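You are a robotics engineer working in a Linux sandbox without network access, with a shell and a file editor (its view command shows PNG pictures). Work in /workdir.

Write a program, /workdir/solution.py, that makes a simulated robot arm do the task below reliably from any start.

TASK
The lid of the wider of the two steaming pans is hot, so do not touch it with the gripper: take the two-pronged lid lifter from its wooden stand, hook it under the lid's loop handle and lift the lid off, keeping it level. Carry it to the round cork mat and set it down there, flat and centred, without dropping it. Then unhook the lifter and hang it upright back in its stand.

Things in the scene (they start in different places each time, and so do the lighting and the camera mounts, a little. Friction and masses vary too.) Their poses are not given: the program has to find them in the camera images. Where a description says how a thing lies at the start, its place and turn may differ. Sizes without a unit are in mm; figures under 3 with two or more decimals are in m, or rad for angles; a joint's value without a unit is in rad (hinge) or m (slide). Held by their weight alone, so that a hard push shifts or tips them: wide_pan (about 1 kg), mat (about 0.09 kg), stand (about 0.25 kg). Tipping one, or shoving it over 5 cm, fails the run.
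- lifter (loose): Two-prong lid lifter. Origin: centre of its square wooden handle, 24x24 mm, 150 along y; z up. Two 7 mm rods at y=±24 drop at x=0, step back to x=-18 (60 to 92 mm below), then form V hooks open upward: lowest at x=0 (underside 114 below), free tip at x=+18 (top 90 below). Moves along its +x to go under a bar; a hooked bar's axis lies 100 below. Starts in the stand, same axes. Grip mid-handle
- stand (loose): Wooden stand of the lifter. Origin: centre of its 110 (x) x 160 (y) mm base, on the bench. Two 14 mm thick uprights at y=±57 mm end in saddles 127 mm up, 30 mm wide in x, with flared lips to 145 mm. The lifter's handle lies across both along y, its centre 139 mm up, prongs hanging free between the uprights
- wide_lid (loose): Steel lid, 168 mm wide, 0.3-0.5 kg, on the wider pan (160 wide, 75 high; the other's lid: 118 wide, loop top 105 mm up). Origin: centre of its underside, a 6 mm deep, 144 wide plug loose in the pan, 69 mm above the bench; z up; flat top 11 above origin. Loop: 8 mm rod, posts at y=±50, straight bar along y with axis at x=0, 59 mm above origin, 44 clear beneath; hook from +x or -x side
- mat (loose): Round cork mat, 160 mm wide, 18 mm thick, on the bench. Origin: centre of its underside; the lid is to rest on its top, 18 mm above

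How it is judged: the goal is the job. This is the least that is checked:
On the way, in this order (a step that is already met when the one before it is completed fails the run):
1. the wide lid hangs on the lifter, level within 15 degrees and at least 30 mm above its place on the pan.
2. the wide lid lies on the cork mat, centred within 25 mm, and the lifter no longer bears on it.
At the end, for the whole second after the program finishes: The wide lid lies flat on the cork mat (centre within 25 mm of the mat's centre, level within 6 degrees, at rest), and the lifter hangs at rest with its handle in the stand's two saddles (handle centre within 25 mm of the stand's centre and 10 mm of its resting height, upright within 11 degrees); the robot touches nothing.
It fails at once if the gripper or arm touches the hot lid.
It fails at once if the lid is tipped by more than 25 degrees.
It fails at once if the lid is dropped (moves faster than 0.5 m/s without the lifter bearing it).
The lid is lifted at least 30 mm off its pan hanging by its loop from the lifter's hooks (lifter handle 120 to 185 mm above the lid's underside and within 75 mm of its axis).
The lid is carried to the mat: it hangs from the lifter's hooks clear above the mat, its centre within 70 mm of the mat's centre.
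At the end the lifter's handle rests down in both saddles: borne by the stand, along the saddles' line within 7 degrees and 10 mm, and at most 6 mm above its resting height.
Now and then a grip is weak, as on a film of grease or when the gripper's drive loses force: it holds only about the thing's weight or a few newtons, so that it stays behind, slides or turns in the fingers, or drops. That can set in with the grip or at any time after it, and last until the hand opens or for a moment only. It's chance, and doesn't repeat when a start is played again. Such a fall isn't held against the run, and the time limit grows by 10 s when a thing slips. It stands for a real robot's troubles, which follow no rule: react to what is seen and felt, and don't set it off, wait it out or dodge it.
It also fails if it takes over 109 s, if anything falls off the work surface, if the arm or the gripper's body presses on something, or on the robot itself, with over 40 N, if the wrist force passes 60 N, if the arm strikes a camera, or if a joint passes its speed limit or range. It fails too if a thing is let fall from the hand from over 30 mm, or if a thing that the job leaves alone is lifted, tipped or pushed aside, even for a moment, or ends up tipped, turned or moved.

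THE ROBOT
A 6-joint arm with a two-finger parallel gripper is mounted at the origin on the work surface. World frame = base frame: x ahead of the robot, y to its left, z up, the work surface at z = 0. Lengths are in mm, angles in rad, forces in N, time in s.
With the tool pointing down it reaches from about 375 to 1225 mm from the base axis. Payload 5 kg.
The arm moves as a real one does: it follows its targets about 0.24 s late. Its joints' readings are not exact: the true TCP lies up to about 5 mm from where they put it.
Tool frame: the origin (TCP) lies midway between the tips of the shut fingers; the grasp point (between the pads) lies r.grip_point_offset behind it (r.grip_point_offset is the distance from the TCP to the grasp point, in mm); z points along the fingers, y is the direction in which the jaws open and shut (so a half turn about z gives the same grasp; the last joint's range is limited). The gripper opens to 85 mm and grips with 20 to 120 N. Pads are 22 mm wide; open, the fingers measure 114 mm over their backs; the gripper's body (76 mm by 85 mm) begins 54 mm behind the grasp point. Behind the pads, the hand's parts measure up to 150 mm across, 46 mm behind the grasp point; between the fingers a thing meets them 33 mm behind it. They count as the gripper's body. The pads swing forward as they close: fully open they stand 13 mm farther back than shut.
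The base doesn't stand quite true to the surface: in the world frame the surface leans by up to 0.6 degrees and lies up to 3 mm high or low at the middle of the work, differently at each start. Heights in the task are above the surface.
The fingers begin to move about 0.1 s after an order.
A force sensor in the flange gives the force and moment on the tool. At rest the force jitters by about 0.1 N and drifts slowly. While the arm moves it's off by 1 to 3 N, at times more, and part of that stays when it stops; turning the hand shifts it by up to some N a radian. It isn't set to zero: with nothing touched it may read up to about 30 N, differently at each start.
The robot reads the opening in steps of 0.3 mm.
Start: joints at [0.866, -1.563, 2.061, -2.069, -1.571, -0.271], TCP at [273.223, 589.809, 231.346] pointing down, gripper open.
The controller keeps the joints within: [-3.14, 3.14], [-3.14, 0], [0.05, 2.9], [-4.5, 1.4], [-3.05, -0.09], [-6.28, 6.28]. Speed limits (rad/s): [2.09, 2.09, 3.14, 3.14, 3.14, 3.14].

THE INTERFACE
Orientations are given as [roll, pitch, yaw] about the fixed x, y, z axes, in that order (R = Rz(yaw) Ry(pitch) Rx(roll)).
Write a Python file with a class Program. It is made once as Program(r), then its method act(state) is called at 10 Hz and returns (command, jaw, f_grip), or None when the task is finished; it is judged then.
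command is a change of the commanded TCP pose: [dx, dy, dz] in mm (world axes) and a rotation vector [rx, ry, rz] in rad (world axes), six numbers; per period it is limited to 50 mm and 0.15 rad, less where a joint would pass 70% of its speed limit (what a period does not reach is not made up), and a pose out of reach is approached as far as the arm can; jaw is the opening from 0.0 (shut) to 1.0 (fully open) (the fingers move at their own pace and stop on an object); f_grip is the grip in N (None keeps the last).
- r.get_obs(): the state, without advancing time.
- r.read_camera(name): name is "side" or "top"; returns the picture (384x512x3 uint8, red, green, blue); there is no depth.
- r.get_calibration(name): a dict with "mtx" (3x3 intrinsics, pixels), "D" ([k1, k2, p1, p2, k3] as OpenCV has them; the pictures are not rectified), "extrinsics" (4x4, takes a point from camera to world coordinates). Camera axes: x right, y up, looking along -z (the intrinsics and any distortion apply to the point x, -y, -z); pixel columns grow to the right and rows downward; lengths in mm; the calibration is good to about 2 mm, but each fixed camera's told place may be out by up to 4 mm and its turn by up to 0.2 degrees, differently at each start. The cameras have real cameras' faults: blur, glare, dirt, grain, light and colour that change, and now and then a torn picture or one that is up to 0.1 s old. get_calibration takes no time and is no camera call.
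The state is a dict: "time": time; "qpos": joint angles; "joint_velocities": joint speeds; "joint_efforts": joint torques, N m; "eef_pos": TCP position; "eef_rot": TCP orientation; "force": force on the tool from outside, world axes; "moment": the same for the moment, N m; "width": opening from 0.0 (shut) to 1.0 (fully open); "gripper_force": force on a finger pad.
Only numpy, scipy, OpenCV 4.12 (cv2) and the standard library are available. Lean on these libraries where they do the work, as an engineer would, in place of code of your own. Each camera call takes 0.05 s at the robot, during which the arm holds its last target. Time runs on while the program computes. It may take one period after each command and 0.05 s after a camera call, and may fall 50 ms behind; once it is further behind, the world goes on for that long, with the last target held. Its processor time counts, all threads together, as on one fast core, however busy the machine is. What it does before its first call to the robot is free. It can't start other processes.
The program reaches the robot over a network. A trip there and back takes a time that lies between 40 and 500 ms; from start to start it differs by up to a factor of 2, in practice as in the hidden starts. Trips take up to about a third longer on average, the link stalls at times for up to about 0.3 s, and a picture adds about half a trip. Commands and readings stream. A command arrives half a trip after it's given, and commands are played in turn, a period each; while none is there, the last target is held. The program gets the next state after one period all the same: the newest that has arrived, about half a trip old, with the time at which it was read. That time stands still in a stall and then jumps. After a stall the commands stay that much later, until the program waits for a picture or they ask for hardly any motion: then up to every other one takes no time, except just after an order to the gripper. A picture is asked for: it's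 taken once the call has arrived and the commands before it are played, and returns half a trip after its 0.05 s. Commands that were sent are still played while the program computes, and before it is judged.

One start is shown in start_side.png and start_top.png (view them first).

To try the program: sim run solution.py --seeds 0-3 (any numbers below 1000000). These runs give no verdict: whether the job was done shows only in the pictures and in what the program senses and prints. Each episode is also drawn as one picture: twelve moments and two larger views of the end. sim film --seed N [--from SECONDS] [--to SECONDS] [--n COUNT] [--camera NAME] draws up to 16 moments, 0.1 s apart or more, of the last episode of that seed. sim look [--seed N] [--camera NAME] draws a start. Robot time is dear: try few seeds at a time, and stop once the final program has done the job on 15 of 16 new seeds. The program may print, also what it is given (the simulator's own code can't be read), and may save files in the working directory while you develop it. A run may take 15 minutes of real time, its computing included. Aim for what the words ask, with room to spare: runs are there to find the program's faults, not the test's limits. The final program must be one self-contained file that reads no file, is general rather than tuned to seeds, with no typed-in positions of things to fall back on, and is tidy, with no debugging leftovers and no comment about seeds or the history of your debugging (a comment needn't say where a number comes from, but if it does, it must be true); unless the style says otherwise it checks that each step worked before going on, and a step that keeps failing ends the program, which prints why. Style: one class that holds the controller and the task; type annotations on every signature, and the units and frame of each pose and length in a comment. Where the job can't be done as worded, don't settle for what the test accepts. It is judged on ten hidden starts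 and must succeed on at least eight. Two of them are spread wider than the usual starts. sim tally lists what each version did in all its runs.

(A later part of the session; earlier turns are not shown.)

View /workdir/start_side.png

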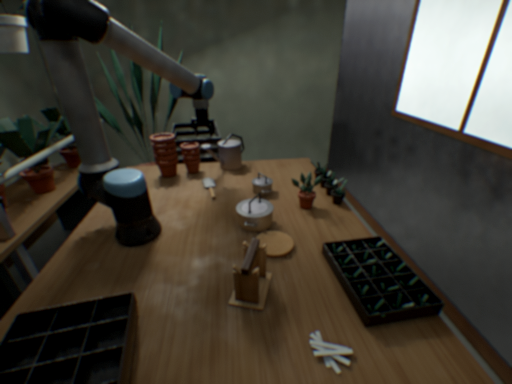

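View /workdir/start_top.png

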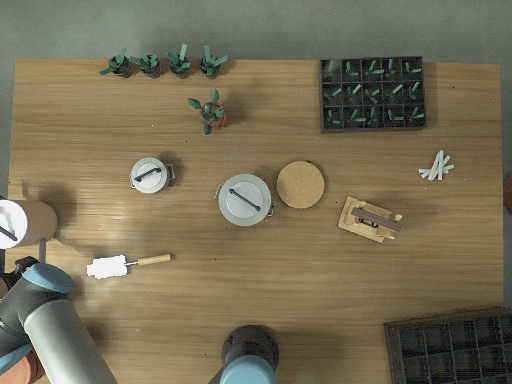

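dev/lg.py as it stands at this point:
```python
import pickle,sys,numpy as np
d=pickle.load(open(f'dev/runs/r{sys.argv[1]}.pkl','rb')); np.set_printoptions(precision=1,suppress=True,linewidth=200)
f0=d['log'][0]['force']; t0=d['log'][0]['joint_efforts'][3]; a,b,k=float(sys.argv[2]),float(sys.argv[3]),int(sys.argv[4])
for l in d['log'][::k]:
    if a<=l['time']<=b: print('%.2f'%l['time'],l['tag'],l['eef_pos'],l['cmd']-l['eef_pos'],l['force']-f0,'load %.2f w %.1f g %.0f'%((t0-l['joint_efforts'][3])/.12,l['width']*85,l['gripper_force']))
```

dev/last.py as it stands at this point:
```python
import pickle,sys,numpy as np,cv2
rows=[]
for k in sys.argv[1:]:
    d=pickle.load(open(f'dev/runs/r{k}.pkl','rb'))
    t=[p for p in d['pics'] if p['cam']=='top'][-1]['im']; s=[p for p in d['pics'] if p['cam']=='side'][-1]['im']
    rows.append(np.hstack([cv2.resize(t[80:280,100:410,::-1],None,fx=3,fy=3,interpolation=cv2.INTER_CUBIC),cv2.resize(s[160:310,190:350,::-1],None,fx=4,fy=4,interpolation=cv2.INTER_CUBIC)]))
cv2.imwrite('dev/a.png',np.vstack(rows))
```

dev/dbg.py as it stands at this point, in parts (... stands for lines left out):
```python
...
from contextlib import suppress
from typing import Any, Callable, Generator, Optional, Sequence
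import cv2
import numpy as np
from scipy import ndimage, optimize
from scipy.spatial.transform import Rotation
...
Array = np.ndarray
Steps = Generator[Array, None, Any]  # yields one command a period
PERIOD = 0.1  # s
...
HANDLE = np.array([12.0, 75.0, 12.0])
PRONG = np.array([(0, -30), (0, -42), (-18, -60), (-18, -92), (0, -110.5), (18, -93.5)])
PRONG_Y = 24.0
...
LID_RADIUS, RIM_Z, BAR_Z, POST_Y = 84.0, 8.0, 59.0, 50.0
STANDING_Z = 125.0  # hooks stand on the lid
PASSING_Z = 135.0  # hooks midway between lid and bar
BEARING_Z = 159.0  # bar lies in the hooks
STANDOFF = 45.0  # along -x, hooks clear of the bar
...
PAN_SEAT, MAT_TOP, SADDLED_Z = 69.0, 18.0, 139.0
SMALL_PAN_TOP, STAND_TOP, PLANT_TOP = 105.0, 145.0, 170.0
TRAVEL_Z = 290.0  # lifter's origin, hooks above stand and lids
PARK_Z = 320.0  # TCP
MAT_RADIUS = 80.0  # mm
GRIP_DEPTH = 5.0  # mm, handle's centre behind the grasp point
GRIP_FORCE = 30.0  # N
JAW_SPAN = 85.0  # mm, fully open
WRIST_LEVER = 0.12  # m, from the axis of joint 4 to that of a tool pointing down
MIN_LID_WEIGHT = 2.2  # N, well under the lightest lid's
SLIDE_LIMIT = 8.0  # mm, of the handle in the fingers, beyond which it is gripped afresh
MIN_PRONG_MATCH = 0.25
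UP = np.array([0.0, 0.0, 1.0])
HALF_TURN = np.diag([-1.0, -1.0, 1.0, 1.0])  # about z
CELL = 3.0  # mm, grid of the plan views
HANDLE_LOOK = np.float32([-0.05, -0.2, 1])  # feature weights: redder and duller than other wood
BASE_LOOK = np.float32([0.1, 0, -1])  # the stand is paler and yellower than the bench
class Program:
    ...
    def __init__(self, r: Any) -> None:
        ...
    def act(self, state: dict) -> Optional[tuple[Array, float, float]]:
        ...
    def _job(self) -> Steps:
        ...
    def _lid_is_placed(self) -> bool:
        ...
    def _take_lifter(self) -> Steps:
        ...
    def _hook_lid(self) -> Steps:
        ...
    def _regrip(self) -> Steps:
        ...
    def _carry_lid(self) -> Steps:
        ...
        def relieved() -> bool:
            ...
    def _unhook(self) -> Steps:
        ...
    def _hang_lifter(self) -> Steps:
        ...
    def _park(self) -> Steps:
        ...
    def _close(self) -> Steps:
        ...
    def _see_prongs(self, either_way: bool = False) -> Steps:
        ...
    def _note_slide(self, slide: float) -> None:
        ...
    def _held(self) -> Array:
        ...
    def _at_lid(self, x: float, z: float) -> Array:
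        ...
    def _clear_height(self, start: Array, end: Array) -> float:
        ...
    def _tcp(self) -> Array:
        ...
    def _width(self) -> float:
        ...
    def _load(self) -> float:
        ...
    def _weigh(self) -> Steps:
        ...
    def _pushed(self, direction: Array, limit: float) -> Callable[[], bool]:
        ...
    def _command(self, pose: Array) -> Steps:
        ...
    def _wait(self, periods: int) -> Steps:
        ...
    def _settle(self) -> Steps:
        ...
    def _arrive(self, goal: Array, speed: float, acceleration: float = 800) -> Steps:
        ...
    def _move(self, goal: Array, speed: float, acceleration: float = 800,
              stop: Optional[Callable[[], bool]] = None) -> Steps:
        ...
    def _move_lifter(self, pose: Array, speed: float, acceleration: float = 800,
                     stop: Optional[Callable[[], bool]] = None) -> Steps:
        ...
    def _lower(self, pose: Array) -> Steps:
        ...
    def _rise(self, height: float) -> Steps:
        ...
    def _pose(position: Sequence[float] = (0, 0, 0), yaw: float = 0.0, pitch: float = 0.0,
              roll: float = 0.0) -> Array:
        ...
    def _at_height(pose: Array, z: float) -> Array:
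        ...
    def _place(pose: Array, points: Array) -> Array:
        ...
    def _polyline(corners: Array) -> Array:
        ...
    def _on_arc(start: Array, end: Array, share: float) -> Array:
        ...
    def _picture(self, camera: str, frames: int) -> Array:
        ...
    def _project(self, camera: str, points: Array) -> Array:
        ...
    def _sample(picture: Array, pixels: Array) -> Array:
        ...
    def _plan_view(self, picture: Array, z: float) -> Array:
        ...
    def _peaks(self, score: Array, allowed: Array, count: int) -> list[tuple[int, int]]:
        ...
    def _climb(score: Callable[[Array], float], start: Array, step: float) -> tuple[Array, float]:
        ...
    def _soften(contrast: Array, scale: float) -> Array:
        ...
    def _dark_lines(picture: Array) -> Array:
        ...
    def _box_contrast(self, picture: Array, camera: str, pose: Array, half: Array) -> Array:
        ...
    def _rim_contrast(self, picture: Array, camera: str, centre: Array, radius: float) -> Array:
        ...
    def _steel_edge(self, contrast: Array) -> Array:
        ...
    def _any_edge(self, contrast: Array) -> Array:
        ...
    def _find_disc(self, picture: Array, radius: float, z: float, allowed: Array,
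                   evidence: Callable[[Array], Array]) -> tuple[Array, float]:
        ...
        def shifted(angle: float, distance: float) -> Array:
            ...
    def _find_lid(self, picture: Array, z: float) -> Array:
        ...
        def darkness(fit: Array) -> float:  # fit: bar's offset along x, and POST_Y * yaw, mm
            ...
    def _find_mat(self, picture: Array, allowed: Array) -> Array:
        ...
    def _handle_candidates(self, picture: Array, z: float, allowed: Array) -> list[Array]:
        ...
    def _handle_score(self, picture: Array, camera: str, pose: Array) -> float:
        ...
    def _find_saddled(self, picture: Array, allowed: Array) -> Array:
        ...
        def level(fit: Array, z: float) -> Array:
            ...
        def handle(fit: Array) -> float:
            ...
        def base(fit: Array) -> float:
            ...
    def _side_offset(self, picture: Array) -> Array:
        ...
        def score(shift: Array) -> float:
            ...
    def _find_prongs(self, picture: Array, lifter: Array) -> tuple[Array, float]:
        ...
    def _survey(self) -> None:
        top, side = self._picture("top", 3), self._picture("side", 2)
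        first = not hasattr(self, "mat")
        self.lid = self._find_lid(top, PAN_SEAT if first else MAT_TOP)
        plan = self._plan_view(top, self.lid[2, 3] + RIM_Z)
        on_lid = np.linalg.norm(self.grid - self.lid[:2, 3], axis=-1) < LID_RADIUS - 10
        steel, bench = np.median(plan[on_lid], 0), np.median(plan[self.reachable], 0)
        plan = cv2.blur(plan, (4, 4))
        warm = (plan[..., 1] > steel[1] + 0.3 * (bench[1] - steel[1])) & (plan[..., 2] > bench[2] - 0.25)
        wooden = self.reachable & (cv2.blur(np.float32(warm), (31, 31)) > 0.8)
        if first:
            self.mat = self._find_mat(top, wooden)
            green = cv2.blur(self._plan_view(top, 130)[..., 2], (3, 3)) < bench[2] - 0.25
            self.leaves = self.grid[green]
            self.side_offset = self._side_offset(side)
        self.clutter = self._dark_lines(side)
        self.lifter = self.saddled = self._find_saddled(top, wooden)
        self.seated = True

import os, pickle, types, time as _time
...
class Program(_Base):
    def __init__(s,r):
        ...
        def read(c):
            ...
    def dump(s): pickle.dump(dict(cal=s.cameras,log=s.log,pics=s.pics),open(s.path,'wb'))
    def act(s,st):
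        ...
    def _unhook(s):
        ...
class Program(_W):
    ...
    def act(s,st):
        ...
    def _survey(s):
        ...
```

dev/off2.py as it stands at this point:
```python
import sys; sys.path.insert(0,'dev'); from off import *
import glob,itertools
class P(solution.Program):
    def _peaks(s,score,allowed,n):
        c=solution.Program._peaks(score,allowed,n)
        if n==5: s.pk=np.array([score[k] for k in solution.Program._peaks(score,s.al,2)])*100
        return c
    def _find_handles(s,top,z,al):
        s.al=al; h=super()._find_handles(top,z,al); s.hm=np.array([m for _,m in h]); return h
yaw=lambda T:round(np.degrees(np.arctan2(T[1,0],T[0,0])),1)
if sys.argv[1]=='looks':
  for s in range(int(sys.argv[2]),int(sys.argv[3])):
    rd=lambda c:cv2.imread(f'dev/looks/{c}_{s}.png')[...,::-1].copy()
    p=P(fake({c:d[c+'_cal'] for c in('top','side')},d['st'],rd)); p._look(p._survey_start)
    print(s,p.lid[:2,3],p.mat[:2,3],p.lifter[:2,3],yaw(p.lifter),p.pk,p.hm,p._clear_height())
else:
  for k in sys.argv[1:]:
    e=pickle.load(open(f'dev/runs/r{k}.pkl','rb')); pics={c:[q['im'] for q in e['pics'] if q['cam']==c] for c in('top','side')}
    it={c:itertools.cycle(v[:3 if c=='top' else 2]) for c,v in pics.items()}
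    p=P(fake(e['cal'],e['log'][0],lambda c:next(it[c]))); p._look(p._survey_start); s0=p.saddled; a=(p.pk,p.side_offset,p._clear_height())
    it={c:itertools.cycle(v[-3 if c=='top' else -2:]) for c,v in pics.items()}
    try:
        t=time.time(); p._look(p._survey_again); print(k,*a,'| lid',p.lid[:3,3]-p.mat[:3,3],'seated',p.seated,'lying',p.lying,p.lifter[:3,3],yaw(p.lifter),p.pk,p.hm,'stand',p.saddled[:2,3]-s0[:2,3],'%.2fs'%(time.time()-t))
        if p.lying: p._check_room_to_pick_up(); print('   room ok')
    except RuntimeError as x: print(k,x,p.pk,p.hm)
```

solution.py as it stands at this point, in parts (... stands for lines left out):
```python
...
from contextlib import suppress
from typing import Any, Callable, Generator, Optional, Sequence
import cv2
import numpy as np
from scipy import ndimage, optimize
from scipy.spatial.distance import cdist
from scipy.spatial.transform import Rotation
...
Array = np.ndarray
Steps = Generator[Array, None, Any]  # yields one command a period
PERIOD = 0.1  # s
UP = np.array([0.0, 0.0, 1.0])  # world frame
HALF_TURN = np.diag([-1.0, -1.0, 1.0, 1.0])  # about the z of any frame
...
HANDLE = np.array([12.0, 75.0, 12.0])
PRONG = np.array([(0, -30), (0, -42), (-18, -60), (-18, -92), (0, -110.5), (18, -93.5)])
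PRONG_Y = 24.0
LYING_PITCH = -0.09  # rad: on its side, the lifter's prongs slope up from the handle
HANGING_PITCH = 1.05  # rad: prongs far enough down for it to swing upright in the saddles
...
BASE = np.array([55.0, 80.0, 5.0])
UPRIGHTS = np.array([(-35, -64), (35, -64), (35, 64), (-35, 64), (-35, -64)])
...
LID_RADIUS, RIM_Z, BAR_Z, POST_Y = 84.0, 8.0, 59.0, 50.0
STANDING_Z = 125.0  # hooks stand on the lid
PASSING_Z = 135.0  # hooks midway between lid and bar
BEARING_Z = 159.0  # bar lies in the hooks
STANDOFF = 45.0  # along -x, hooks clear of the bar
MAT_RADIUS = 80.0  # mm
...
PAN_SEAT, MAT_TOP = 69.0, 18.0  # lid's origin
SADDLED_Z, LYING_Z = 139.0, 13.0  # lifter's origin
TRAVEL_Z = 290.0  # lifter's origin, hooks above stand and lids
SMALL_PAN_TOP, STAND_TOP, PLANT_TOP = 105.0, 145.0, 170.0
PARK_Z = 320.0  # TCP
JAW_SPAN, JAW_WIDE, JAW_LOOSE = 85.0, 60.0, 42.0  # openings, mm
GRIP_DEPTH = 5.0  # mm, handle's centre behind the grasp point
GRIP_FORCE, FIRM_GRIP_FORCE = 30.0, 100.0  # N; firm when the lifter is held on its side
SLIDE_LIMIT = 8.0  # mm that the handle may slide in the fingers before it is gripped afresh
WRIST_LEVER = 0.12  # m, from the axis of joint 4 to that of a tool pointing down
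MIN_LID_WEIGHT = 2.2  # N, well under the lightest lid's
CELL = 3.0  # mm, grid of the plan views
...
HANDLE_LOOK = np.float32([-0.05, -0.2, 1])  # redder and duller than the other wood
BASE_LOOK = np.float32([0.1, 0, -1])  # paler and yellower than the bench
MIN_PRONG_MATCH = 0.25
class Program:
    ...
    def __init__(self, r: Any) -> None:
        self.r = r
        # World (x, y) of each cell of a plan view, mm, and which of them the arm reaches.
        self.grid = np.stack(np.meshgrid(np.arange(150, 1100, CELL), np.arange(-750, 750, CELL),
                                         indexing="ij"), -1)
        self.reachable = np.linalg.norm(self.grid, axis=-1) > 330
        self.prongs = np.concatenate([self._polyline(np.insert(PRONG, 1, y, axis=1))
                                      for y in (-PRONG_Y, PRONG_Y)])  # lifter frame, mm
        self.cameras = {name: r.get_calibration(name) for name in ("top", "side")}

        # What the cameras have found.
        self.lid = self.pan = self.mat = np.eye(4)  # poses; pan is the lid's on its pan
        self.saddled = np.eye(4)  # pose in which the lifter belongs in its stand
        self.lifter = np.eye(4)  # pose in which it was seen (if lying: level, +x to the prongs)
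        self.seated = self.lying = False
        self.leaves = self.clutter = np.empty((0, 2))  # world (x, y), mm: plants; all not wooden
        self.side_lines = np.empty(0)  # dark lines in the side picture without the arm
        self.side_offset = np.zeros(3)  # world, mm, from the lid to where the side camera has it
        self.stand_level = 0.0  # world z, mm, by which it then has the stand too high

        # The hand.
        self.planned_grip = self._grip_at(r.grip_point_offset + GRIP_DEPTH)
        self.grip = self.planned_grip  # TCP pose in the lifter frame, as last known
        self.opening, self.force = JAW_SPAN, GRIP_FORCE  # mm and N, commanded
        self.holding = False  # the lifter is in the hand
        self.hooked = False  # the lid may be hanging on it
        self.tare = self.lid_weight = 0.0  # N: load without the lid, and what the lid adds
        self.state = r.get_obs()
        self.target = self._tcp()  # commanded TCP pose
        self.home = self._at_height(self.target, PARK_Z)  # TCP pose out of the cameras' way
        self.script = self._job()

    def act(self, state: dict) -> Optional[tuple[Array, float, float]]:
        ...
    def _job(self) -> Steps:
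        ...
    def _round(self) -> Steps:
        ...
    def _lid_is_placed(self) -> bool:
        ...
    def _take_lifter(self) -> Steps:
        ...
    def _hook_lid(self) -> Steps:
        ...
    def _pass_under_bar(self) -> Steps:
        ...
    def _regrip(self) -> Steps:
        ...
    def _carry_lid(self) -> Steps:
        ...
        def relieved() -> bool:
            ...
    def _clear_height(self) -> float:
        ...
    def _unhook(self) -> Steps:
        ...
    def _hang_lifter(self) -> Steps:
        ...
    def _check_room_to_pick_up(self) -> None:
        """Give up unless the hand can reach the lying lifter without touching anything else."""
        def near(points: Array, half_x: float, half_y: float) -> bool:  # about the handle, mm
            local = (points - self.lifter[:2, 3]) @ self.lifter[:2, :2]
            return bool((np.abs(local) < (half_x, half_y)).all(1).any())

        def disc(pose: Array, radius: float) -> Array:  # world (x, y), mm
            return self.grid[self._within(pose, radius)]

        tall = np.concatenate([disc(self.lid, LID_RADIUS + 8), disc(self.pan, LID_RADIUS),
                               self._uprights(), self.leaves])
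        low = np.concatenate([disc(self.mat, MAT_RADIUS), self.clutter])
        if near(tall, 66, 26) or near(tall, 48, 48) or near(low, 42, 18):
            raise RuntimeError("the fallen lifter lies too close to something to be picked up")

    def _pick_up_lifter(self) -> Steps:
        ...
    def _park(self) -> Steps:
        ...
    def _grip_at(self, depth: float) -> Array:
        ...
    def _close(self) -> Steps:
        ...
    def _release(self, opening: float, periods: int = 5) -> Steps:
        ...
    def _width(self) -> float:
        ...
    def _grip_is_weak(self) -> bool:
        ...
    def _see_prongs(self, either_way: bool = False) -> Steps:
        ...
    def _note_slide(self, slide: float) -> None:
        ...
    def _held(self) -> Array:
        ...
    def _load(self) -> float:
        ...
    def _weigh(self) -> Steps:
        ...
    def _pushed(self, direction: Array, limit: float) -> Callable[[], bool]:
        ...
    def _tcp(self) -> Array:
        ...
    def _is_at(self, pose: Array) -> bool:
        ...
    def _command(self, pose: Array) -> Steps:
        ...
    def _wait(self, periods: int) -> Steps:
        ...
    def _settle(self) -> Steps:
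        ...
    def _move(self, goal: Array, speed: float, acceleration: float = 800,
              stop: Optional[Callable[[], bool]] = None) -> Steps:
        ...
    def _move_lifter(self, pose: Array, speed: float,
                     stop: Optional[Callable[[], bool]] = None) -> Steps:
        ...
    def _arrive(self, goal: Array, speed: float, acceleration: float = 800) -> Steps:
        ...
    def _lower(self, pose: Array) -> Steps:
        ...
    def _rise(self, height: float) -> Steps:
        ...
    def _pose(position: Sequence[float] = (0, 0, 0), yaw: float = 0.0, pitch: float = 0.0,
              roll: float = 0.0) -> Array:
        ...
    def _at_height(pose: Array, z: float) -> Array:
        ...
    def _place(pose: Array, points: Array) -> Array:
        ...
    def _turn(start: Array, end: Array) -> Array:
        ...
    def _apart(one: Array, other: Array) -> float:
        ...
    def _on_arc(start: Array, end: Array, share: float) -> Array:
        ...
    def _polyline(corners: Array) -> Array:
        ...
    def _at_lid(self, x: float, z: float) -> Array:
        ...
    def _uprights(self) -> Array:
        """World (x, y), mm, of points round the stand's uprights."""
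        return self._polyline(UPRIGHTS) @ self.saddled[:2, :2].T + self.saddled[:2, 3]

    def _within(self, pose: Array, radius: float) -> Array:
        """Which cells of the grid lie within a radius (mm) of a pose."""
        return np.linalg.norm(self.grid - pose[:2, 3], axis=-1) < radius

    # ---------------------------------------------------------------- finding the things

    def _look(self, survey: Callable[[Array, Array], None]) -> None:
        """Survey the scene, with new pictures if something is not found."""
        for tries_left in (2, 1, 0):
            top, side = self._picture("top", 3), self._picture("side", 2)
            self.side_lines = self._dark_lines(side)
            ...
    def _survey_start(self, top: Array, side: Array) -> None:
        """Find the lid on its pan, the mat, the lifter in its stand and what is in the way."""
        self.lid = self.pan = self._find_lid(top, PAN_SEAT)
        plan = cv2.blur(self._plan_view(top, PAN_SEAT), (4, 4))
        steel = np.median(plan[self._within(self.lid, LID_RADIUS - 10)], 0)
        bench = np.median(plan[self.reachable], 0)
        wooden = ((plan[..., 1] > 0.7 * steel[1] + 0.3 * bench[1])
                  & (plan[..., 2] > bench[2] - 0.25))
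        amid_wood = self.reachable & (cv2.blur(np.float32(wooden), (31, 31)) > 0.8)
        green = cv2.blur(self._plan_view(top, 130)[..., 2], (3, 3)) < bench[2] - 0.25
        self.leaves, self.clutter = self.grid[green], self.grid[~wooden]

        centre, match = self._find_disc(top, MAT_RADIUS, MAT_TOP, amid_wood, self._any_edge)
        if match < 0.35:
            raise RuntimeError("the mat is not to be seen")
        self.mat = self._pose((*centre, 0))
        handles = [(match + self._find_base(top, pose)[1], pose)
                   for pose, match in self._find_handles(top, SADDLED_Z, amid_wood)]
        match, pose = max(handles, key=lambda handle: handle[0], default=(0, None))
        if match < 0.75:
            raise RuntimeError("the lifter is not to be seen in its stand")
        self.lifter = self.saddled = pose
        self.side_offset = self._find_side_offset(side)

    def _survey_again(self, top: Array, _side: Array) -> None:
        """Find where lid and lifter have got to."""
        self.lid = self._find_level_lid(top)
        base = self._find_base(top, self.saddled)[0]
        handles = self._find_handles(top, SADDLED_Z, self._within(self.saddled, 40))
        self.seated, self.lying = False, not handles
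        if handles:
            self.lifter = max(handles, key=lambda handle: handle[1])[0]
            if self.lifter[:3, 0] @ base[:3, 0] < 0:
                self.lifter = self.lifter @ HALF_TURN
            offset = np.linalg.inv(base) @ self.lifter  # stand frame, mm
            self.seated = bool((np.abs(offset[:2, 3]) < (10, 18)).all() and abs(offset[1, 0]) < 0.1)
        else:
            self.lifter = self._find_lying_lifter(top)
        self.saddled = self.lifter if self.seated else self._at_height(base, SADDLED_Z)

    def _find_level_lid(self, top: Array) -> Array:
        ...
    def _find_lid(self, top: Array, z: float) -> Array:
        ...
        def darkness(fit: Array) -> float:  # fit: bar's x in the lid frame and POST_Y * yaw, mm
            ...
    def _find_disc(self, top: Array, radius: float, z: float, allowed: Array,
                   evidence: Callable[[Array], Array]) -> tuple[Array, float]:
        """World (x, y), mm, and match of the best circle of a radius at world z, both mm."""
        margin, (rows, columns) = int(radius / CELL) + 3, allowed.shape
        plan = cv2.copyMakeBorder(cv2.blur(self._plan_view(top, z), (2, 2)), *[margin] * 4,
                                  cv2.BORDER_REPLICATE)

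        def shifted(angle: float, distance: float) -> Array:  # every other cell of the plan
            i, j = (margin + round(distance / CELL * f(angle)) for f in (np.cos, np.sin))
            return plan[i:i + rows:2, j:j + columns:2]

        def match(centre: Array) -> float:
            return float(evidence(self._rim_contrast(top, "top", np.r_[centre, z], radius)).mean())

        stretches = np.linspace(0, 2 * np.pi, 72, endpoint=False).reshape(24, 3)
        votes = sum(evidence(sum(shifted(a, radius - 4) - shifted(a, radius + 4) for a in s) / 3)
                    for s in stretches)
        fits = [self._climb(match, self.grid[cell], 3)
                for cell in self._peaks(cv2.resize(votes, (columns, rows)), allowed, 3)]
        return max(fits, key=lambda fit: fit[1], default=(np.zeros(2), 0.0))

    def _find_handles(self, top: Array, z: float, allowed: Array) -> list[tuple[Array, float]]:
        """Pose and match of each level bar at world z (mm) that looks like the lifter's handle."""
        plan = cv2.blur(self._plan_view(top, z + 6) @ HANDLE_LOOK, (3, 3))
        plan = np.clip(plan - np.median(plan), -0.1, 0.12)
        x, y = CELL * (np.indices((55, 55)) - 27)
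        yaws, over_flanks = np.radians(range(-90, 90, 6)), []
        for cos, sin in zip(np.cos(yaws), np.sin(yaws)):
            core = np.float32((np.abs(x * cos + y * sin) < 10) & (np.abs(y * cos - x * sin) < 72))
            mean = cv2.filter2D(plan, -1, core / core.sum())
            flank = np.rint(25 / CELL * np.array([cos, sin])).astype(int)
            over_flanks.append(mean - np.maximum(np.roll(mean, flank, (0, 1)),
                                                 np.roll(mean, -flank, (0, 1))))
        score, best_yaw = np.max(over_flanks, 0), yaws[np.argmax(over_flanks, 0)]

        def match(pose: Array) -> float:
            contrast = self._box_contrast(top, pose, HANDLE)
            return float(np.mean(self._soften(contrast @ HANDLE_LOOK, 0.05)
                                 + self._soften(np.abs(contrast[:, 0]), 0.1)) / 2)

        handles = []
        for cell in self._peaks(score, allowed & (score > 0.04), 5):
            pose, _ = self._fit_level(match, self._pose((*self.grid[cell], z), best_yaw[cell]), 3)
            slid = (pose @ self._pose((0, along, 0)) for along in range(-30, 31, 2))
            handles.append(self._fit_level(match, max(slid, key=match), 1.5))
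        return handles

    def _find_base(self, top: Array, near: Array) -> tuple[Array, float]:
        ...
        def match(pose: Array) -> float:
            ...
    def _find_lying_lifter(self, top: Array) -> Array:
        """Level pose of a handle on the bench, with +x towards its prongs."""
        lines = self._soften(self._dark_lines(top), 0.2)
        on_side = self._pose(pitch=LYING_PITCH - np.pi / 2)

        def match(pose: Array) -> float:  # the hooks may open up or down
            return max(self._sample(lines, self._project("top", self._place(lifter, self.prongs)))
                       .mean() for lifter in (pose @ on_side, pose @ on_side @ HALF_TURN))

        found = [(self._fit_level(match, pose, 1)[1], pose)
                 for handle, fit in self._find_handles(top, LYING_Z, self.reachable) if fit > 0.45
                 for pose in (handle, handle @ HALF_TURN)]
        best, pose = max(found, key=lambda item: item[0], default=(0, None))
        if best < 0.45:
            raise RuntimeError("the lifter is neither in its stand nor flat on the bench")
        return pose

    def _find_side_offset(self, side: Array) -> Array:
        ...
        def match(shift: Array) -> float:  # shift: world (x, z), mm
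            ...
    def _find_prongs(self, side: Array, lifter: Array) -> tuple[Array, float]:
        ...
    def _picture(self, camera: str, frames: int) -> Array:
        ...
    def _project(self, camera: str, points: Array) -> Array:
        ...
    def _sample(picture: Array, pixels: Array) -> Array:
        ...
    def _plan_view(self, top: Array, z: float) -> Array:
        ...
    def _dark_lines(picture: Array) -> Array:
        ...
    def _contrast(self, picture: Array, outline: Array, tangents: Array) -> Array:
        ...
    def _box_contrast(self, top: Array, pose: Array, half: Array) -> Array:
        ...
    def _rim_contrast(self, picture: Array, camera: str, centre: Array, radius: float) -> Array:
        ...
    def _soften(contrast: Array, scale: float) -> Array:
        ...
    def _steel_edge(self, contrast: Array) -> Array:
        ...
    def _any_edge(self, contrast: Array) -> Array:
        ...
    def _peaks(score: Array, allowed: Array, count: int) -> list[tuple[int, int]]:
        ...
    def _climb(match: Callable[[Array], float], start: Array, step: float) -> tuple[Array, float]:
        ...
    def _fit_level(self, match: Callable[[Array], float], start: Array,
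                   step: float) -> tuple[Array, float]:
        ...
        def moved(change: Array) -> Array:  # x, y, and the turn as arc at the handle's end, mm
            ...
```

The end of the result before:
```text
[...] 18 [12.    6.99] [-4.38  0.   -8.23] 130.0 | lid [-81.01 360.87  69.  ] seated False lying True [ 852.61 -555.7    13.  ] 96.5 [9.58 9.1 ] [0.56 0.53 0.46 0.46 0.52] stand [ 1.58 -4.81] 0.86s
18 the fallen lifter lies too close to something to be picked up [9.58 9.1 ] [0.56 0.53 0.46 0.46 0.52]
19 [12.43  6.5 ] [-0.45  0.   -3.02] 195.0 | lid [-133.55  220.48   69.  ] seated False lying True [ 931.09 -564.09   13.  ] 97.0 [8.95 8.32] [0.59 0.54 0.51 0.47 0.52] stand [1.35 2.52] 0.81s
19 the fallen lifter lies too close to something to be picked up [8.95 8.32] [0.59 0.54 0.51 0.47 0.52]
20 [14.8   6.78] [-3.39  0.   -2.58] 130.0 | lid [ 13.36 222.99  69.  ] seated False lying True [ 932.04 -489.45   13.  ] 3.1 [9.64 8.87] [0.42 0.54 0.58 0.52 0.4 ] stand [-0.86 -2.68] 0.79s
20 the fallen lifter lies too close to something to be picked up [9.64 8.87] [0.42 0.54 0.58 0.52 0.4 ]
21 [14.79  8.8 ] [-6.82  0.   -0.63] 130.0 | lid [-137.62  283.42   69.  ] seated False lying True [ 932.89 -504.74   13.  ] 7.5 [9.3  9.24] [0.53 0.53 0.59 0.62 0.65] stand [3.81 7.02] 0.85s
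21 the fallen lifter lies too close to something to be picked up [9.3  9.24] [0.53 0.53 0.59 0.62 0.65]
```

```bash
cd /workdir; python3 - <<'E'
s=open('solution.py').read()
s=s.replace("""        self.leaves = self.clutter = np.empty((0, 2))  # world (x, y), mm: plants; all not wooden
""","""        self.leaves = np.empty((0, 2))  # world (x, y), mm
        self.wooden = self.reachable  # cells that showed bench, mat or stand at the start
""")
s=s.replace("self.clutter])","self.grid[~self.wooden]])")
s=s.replace("""        wooden = ((plan[..., 1] > 0.7 * steel[1] + 0.3 * bench[1])
                  & (plan[..., 2] > bench[2] - 0.25))
        amid_wood = self.reachable & (cv2.blur(np.float32(wooden), (31, 31)) > 0.8)
""","""        self.wooden = ((plan[..., 1] > 0.7 * steel[1] + 0.3 * bench[1])
                       & (plan[..., 2] > bench[2] - 0.25))
        amid_wood = self._amid_wood()
""")
s=s.replace("self.leaves, self.clutter = self.grid[green], self.grid[~wooden]","self.leaves = self.grid[green]")
s=s.replace("""    # ---------------------------------------------------------------- finding""","""    def _amid_wood(self) -> Array:
        \"\"\"Which reachable cells of the grid had hardly anything but wood round them.\"\"\"
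        return self.reachable & (cv2.blur(np.float32(self.wooden), (31, 31)) > 0.8)

    # ---------------------------------------------------------------- finding""")
s=s.replace("""        found = [(self._fit_level(match, pose, 1)[1], pose)
                 for handle, fit in self._find_handles(top, LYING_Z, self.reachable) if fit > 0.45
                 for pose""","""        handles = self._find_handles(top, LYING_Z, self._amid_wood())
        found = [(self._fit_level(match, pose, 1)[1], pose) for handle, fit in handles if fit > 0.45
                 for pose""")
s=s.replace("""        fits = [self._climb(match, self.grid[cell], 3)
""","""        nearby = np.mgrid[-6:7:3, -6:7:3].reshape(2, -1).T
        fits = [self._climb(match, max(self.grid[cell] + nearby, key=match), 2)
""")
s=s.replace("allowed & (score > 0.04), 5)","allowed & (score > 0.03), 5)")
open('solution.py','w').write(s)
s=open('dev/off2.py').read()
s=s.replace("s.hm=np.array([m for _,m in h]); return h","s.hm=np.array([m for _,m in h])\n        if z==13: print('   lying cands',[(T[:2,3].round(),yaw(T),round(m,2)) for T,m in h])\n        elif al.sum()<2000 and not h: print('   empty stand',s.pk)\n        return h\n    def _fit_level(s,m,st,step):\n        r=super()._fit_level(m,st,step)\n        if step==1: print('   prongs',st[:2,3],round(r[1],2))\n        return r")
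open('dev/off2.py','w').write(s)
E
python3 dev/off2.py 8 18 19 20 21; python3 dev/off2.py looks 0 40 | cut -c1-70 | sed -n '5p;9p;17p;19p;21p;25p;29p'
```

```text
   empty stand [ 0.57 -0.06]
   lying cands [(array([558., 188.]), -15.2, 0.53), (array([842., 108.]), 37.4, 0.33), (array([298., 700.]), -85.3, 0.33), (array([ 911., -571.]), 76.8, 0.42), (array([ 782., -539.]), 8.8, 0.43)]
   prongs [558.02 187.65] 0.14
   prongs [558.02 187.65] 0.57
8 [16.2   7.99] [-1.96  0.    5.23] 130.0 | lid [ 51.41 -14.63  18.  ] seated False lying True [558.02 187.65  13.  ] 164.8 [5.8  5.53] [0.53 0.33 0.33 0.42 0.43] stand [-1.81  4.7 ] 0.74s
8 the fallen lifter lies too close to something to be picked up [5.8  5.53] [0.53 0.33 0.33 0.42 0.43]
   empty stand [0.74 0.61]
   lying cands [(array([377., 757.]), -7.4, 0.28), (array([ 893., -561.]), 75.3, 0.44), (array([327., 343.]), -7.8, 0.34), (array([ 798., -561.]), -83.4, 0.39), (array([ 851., -542.]), -19.5, 0.35)]
   empty stand [0.74 0.61]
   lying cands [(array([377., 757.]), -7.4, 0.28), (array([ 893., -561.]), 75.3, 0.44), (array([327., 343.]), -7.8, 0.34), (array([ 798., -561.]), -83.4, 0.39), (array([ 851., -542.]), -19.5, 0.35)]
   empty stand [0.74 0.61]
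   lying cands [(array([377., 757.]), -7.4, 0.28), (array([ 893., -561.]), 75.3, 0.44), (array([327., 343.]), -7.8, 0.34), (array([ 798., -561.]), -83.4, 0.39), (array([ 851., -542.]), -19.5, 0.35)]
18 the lifter is neither in its stand nor flat on the bench [5.69 4.92] [0.28 0.44 0.34 0.39 0.35]
   empty stand [0.8 0.3]
   lying cands [(array([ 889., -576.]), 83.8, 0.47), (array([504., -36.]), -22.8, 0.49), (array([ 881., -569.]), -82.3, 0.52), (array([ 788., -560.]), 8.5, 0.45), (array([898., 154.]), 71.7, 0.28)]
   prongs [ 888.92 -575.75] 0.36
   prongs [ 888.92 -575.75] 0.14
   prongs [503.91 -35.53] 0.66
   prongs [503.91 -35.53] 0.36
   prongs [ 881.29 -569.2 ] 0.14
   prongs [ 881.29 -569.2 ] 0.48
19 [12.43  6.5 ] [-0.56  0.   -3.13] 195.0 | lid [-133.65  220.19   69.  ] seated False lying True [503.91 -35.53  13.  ] -22.8 [6.35 6.26] [0.47 0.49 0.52 0.45 0.28] stand [1.35 2.52] 0.84s
19 the fallen lifter lies too close to something to be picked up [6.35 6.26] [0.47 0.49 0.52 0.45 0.28]
20 [14.8   6.78] [-3.37  0.   -2.33] 130.0 | lid [ 13.43 222.74  69.  ] seated False lying False [ 482.15 -217.99  139.  ] -76.2 [3.73 0.91] [0.32] stand [-0.86 -2.68] 0.44s
   empty stand [0.36 0.29]
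   lying cands [(array([ 545., -192.]), 87.8, 0.6), (array([487., 757.]), -4.2, 0.27), (array([830., 165.]), 6.6, 0.35), (array([829.,  93.]), -8.6, 0.35), (array([ 847., -554.]), -21.7, 0.35)]
   prongs [ 545.43 -191.87] 0.69
   prongs [ 545.43 -191.87] 0.34
21 [14.79  8.8 ] [-6.7  0.  -0.5] 130.0 | lid [-137.66  283.44   69.  ] seated False lying True [ 545.43 -191.87   13.  ] 87.8 [7.79 5.97] [0.6  0.27 0.35 0.35 0.35] stand [3.81 7.02] 0.76s
21 the fallen lifter lies too close to something to be picked up [7.79 5.97] [0.6  0.27 0.35 0.35 0.35]
4 [462.53 116.73] [540.27 407.28] [ 456.06 -340.33] -18.8 [13.79  5.76
8 [ 613.82 -146.49] [494.41 122.28] [ 557.1  -354.12] 10.1 [12.26  9.0
16 [509.06  13.99] [464.08 361.59] [ 500.72 -286.41] -4.4 [12.29  8.03
18 [ 624.02 -171.94] [481.69 170.9 ] [ 442.19 -250.11] -18.7 [14.48  7
20 [569.69 172.7 ] [700.7  -43.14] [ 531.01 -385.2 ] 0.0 [12.35 10.46]
24 [467.29 -14.78] [500.82 365.46] [ 367.7  -246.51] -1.2 [18.03  7.35
28 [585.64 112.26] [460.78 318.19] [ 493.97 -281.24] -19.0 [14.11  6.1
```

```bash
cd /workdir; python3 - <<'E'
s=open('solution.py').read()
s=s.replace("""        handles = self._find_handles(top, SADDLED_Z, self._within(self.saddled, 40))
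""","""        handles = [(pose, match) for pose, match
                   in self._find_handles(top, SADDLED_Z, self._within(self.saddled, 40))
                   if match > 0.35 and abs(pose[:3, 0] @ base[:3, 0]) > 0.9]
""")
s=s.replace("near(tall, 66, 26) or near(tall, 48, 48) or near(low, 42, 18)","near(tall, 74, 24) or near(tall, 48, 48) or near(low, 42, 18)")
open('solution.py','w').write(s)
E
cat > dev/inj.py <<'E'

_W=Program
class Program(_W):
    n=0; on=False; done=False
    def _see_prongs(s,either_way=False):
        r=yield from _W._see_prongs(s,either_way); print('prongs %.1f'%s.state['time'],r); return r
    def _survey_again(s,a,b):
        _W._survey_again(s,a,b); print('survey %.1f lid-mat'%s.state['time'],s.lid[:3,3]-s.mat[:3,3],'lifter',s.lifter[:3,3],s.lifter[:2,0],s.seated,s.lying)
    def act(s,st):
        out=_W.act(s,st)
        if out is None or s.done: return out
        if not s.on and START(s): s.on=True; print('INJECT',st['time'],st['eef_pos'])
        if s.on:
            s.n+=1
            if s.n>LEN or s.opening>0: s.done=True
            else: out=(out[0],OPEN/85,out[2])
        return out
E
run(){ (cat solution.py dev/wrap.py; echo "$2"; cat dev/inj.py) > dev/dbg.py; sim run dev/dbg.py --seeds $1 | sed -E 's/(\.[0-9]{2})[0-9]+/\1/g; s/\(forces.*limit\)//'; }
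run 4 "START=lambda s:s.tag.startswith('hook_lid') and s.target[1,3]>-110; LEN=4; OPEN=25"
run 12 "START=lambda s:s.hooked; LEN=100; OPEN=23.7"
```

```text
seed 4: ran (49.5 s, 0.89 s of it while the program computed)
  peaks : {'wrist_N': 7.13, 'joint_speed': 0.33}
  printed:
    log /workdir/dev/runs/r22.pkl
    prongs 11.9 [-2  0  2]
    prongs 15.2 [-3  0  3]
    unhook at lid z 18.0 weight 4.16 t 28.5
    prongs 37.6 [-3  0 -2]
    survey 46.1 lid-mat [-1.44 -0.53 18.  ] lifter [ 462.16 -327.6   139.  ] [ 0.96 -0.29] True False
    Done: the lid lies on the mat and the lifter hangs in its stand.
seed 4 drawn, picture: /workdir/pics/film_25_4.png
1 run
seed 12: ran (46.35 s, 0.89 s of it while the program computed)
  peaks : {'wrist_N': 8.1, 'joint_speed': 0.34}
  printed:
    log /workdir/dev/runs/r23.pkl
    prongs 11.6 [4 0 3]
    prongs 14.0 [1 0 2]
    INJECT 18.19 [672.67 -60.29 178.66]
    unhook at lid z 17.4 weight 4.64 t 27.2
    prongs 34.9 [3 0 0]
    survey 43.1 lid-mat [ 1.95  0.01 18.  ] lifter [ 498.06 -248.64  139.  ] [ 0.97 -0.24] True False
    Done: the lid lies on the mat and the lifter hangs in its stand.
seed 12 drawn, picture: /workdir/pics/film_26_12.png
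1 run
```

```bash
cd /workdir; python3 dev/lg.py 23 17.5 22 2; python3 dev/lg.py 22 12 14 3
```

```text
17.59 round/hook_lid/pass_under_bar [663.5 -58.5 178.7] [ 9.5 -1.8  0.2] [-0.6  0.3 -1.8] load 2.08 w 23.5 g 30
17.78 round/hook_lid/pass_under_bar [670.1 -59.8 178.7] [ 2.9 -0.6  0.2] [-1.7  0.  -2.5] load 1.97 w 23.5 g 30
17.99 round/hook_lid/weigh [672.2 -60.2 178.7] [ 0.7 -0.2  0.2] [-1.3 -0.2 -1.6] load 2.32 w 23.5 g 30
18.19 round/hook_lid/weigh [672.7 -60.3 178.7] [ 0.3 -0.1  0.2] [-1.6 -0.2 -2.3] load 2.26 w 23.5 g 30
18.39 round/hook_lid [672.8 -60.3 178.7] [ 0.2 -0.1  6.8] [-1.6 -0.1 -2.1] load 2.22 w 23.5 g 30
18.59 round/hook_lid [672.7 -60.3 180.1] [ 0.2 -0.1 11.9] [-1.1 -0.4 -2.2] load 1.53 w 23.5 g 30
18.79 round/hook_lid [672.8 -60.3 185.1] [ 0.2 -0.1 13.5] [-0.5 -0.1 -2.7] load 1.96 w 23.7 g 11
18.98 round/hook_lid [672.8 -60.3 190.8] [ 0.1 -0.  14.3] [ 0.2  0.2 -2.3] load 2.22 w 23.7 g 11
19.19 round/hook_lid [672.8 -60.3 197.8] [ 0.1 -0.  13.9] [-0.7  0.5 -2.7] load 2.12 w 23.7 g 11
19.39 round/hook_lid/weigh/settle [672.7 -60.3 204.2] [ 0.2 -0.1 10.7] [ 1.2 -1.4 -7.1] load 5.92 w 23.7 g 11
19.59 round/hook_lid/weigh/settle [672.5 -60.2 210.2] [ 0.4 -0.2  4.7] [-1.1 -0.  -7.2] load 7.81 w 23.7 g 11
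19.79 round/hook_lid/weigh/settle [672.5 -60.2 213.3] [ 0.4 -0.2  1.6] [-0.1 -0.6 -7.2] load 7.28 w 23.7 g 11
19.99 round/hook_lid/weigh [672.5 -60.2 214. ] [ 0.5 -0.2  0.9] [-0.8 -0.4 -7.5] load 6.90 w 23.7 g 11
20.18 round/hook_lid/weigh [672.5 -60.2 214.1] [ 0.5 -0.2  0.8] [-0.9  0.  -7.4] load 6.81 w 23.7 g 11
20.39 round/carry_lid [672.5 -60.2 214.2] [ 0.5 -0.2 14.3] [-0.4 -0.  -7.4] load 6.95 w 23.7 g 11
20.59 round/carry_lid [672.4 -60.2 215.9] [ 0.6 -0.2 34.4] [-1.   0.5 -8.3] load 4.65 w 23.7 g 11
20.79 round/carry_lid [672.5 -60.2 228.6] [ 0.5 -0.2 35.3] [-0.6 -0.9 -7.8] load 5.89 w 23.7 g 11
20.98 round/carry_lid/arrive [672.7 -60.3 246.1] [-1.1  8.5 17.8] [-0.6 -0.6 -6.9] load 8.35 w 23.7 g 11
21.19 round/carry_lid/arrive [672.5 -59.1 259.3] [-5.5 32.9  4.6] [-1.5 -0.6 -7.1] load 7.64 w 23.7 g 11
21.39 round/carry_lid/arrive [670.8 -49.1 262.3] [-13.5  64.6   1.6] [-1.4 -0.5 -6.4] load 6.43 w 23.7 g 11
21.59 round/carry_lid/arrive [666.3 -24.4 263. ] [-22.7  85.3   0.9] [-1.9 -2.5 -8.2] load 5.99 w 23.7 g 11
21.78 round/carry_lid/arrive [657.8  12.4 263.2] [-30.9  92.1   0.7] [-2.2 -1.  -5.8] load 6.41 w 23.7 g 11
21.99 round/carry_lid/arrive [644.3  57.7 263.2] [-36.7  88.3   0.7] [-0.9  0.8 -5.7] load 6.72 w 23.7 g 11
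12.43 round/hook_lid/pass_under_bar/arrive [ 463.9 -328.8  266.1] [1.5 3.5 0.2] [ 1.7  0.5 -3. ] load 2.27 w 23.5 g 30
12.72 round/hook_lid/pass_under_bar/arrive [ 464.8 -326.7  266.1] [18.  55.4  0.2] [ 1.2 -0.7 -2.3] load 1.51 w 23.5 g 30
13.02 round/hook_lid/pass_under_bar/arrive [ 475.9 -294.6  266.1] [ 22.5 105.9   0.2] [ 0.8 -0.  -1.9] load 0.79 w 23.5 g 30
13.32 round/hook_lid/pass_under_bar/arrive [ 493.4 -223.   266.2] [  8.  115.3   0.1] [ 0.2  0.5 -1.3] load 1.86 w 23.5 g 30
13.62 round/hook_lid/pass_under_bar/arrive [ 501.5 -143.2  266.2] [ -8.9 112.8   0.1] [ 0.   0.8 -3.3] load 1.90 w 23.5 g 30
13.93 round/hook_lid/pass_under_bar/arrive [497.6 -62.1 266.2] [-24.5 104.1   0.1] [ 1.5 -0.5 -2.5] load 2.02 w 23.5 g 30
```

```bash
cd /workdir; cat > dev/run.sh <<'E'
(cat solution.py dev/wrap.py; echo "$2"; cat dev/inj.py) > dev/dbg.py; sim run dev/dbg.py --seeds $1 | sed -E 's/(\.[0-9]{2})[0-9]+/\1/g; s/\(forces.*limit\)//'
E
sh dev/run.sh 4 "START=lambda s:'pass_under' in s.tag and s.target[1,3]>-110; LEN=4; OPEN=25"
sh dev/run.sh 12 "START=lambda s:s.hooked; LEN=100; OPEN=23.9"; python3 dev/lg.py 25 18 27 2
```

```text
seed 4: ran (20.97 s, 1.18 s of it while the program computed)
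  peaks : {'wrist_N': 4.93, 'joint_speed': 0.34}
  printed:
    log /workdir/dev/runs/r24.pkl
    prongs 11.8 [-2  0  1]
    INJECT 13.02 [ 488.42 -247.99  266.15]
    Setback at 13.8 s: the lifter slipped out of the hand.
    survey 17.2 lid-mat [ -77.75 -296.8    69.  ] lifter [417.82   8.36  13.  ] [ 0.49 -0.87] False True
    Giving up: the fallen lifter lies too close to something to be picked up.
seed 4 drawn, picture: /workdir/pics/film_27_4.png
1 run
seed 12: ran (25.69 s, 0.55 s of it while the program computed)
  peaks : {'wrist_N': 3.21, 'joint_speed': 0.33}
  printed:
    log /workdir/dev/runs/r25.pkl
    prongs 11.5 [4 0 3]
    prongs 13.9 [1 0 2]
    INJECT 18.06 [672.66 -60.29 178.66]
    prongs 20.0 [0. 0. 0.]
    The grip gives way at 20.0 s: gripping afresh.
    Setback at 24.2 s: the fingers did not close on the handle.
    Giving up: the fingers did not close on the handle.
seed 12 drawn, picture: /workdir/pics/film_28_12.png
1 run
18.18 round/hook_lid [672.7 -60.3 178.7] [ 0.2 -0.1  3.5] [-1.7 -0.1 -2.3] load 2.15 w 23.5 g 31
18.38 round/hook_lid [672.8 -60.3 178.8] [ 0.2 -0.1  9.9] [-1.4 -0.4 -2.4] load 1.67 w 23.5 g 31
18.58 round/hook_lid [672.8 -60.3 182.3] [ 0.2 -0.1 13. ] [-1.2 -0.9  0.1] load 0.42 w 24.0 g 0
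18.78 round/hook_lid [672.9 -60.3 188.3] [ 0.1 -0.  13.5] [-0.6  0.6 -1.5] load 1.20 w 24.0 g 1
18.98 round/hook_lid [672.9 -60.4 194.4] [ 0. -0. 14.] [ 0.2  0.3 -0.4] load 0.19 w 24.0 g 0
19.18 round/hook_lid [673.  -60.4 201.2] [-0.   0.  13.7] [-1.3  0.5 -0.3] load -0.15 w 24.0 g 0
19.38 round/hook_lid/weigh/settle [673.  -60.4 207.8] [-0.   0.   7.1] [-0.  -0.5  0.5] load -0.11 w 24.0 g 0
19.58 round/hook_lid/weigh/settle [673.  -60.4 213. ] [-0.1  0.   1.9] [-1.6 -0.2 -0.6] load 0.46 w 24.0 g 0
19.78 round/hook_lid/weigh [673.  -60.4 214.5] [-0.   0.   0.4] [-0.3 -0.4 -0.1] load 0.12 w 24.0 g 0
19.98 round/hook_lid/weigh [673.  -60.4 214.8] [-0.   0.   0.1] [-0.6 -0.3 -0.5] load -0.09 w 24.0 g 0
20.81 round/hook_lid/regrip/lower [673.  -60.4 214.9] [ -0.    0.  -14.5] [-0.5  0.1 -0.1] load 0.03 w 24.0 g 0
21.01 round/hook_lid/regrip/lower [673.1 -60.4 212.3] [ -0.1   0.  -26.4] [-0.8  0.4  0.9] load 2.34 w 24.0 g 0
21.21 round/hook_lid/regrip/lower [673.1 -60.4 199.2] [ -0.1   0.  -16. ] [-1.  -0.3  0.8] load -0.94 w 24.0 g 0
21.41 round/hook_lid/regrip/lower [672.9 -60.4 188.6] [ 0.  -0.  -8.1] [-1.2  0.7  0.3] load -1.06 w 24.0 g 0
21.61 round/hook_lid/regrip/lower [673.  -60.4 183.9] [ 0.  0. -6.] [-1.2 -0.9  0.1] load -0.46 w 24.0 g 0
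21.80 round/hook_lid/regrip/lower [673.  -60.4 180.9] [-0.   0.  -5.7] [-1.5 -0.1  0.4] load -0.32 w 24.0 g 0
22.01 round/hook_lid/regrip/lower [673.  -60.4 178. ] [-0.   0.  -4.1] [-0.8  0.3  0.7] load -0.16 w 24.0 g 0
22.21 round/hook_lid/regrip/lower [672.9 -60.4 175.4] [ 0.   0.  -1.5] [-1.3 -0.2  0.5] load -0.61 w 24.0 g 0
22.41 round/hook_lid/regrip/release [672.9 -60.4 174.2] [ 0.   0.  -0.3] [-1.2  0.6  0.1] load -0.39 w 24.0 g 0
22.61 round/hook_lid/regrip [673.  -60.4 174. ] [ 0.   0.  -1.9] [-1.  -0.6  0.1] load -0.04 w 25.3 g 0
22.81 round/hook_lid/regrip/close/settle [673.  -60.4 173.8] [-0.   0.  -3.5] [-0.9 -0.5  0.1] load 0.24 w 42.0 g 0
23.01 round/hook_lid/regrip/close/settle [673.  -60.4 171.9] [-0.   0.  -1.6] [-1.1 -0.4  0.7] load -0.57 w 42.0 g 0
23.21 round/hook_lid/regrip/close [672.9 -60.4 170.7] [ 0.   0.  -0.4] [-1.5 -0.6  0.3] load -0.46 w 42.0 g 0
23.41 round/hook_lid/regrip/close [673.  -60.4 170.4] [-0.   0.  -0.1] [-1.1 -0.9  0.1] load -0.31 w 40.7 g 0
23.61 round/hook_lid/regrip/close [673.  -60.4 170.3] [-0.  0. -0.] [-1.  -1.   0.3] load -0.03 w 11.5 g 0
23.80 round/hook_lid/regrip/close/release [673.  -60.4 170.3] [-0.  0. -0.] [-1.2 -0.8  0.1] load -0.24 w 0.0 g 0
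24.00 round/hook_lid/regrip/close/release [673.  -60.4 170.3] [-0.  0. -0.] [-0.8 -0.6 -0.1] load -0.20 w 0.5 g 0
24.19 round/hook_lid/regrip/close/release [673.  -60.4 170.3] [-0.  0. -0.] [-1.  -0.7  0.4] load -0.19 w 28.2 g 0
```

```bash
cd /workdir; python3 dev/last.py 24; sim film --seed 12 --from 18 --to 25 --n 12 --camera side
```

View /workdir/dev/a.png

View /workdir/pics/film_28_12.png

```text
picture: /workdir/pics/part_0_12.png
```

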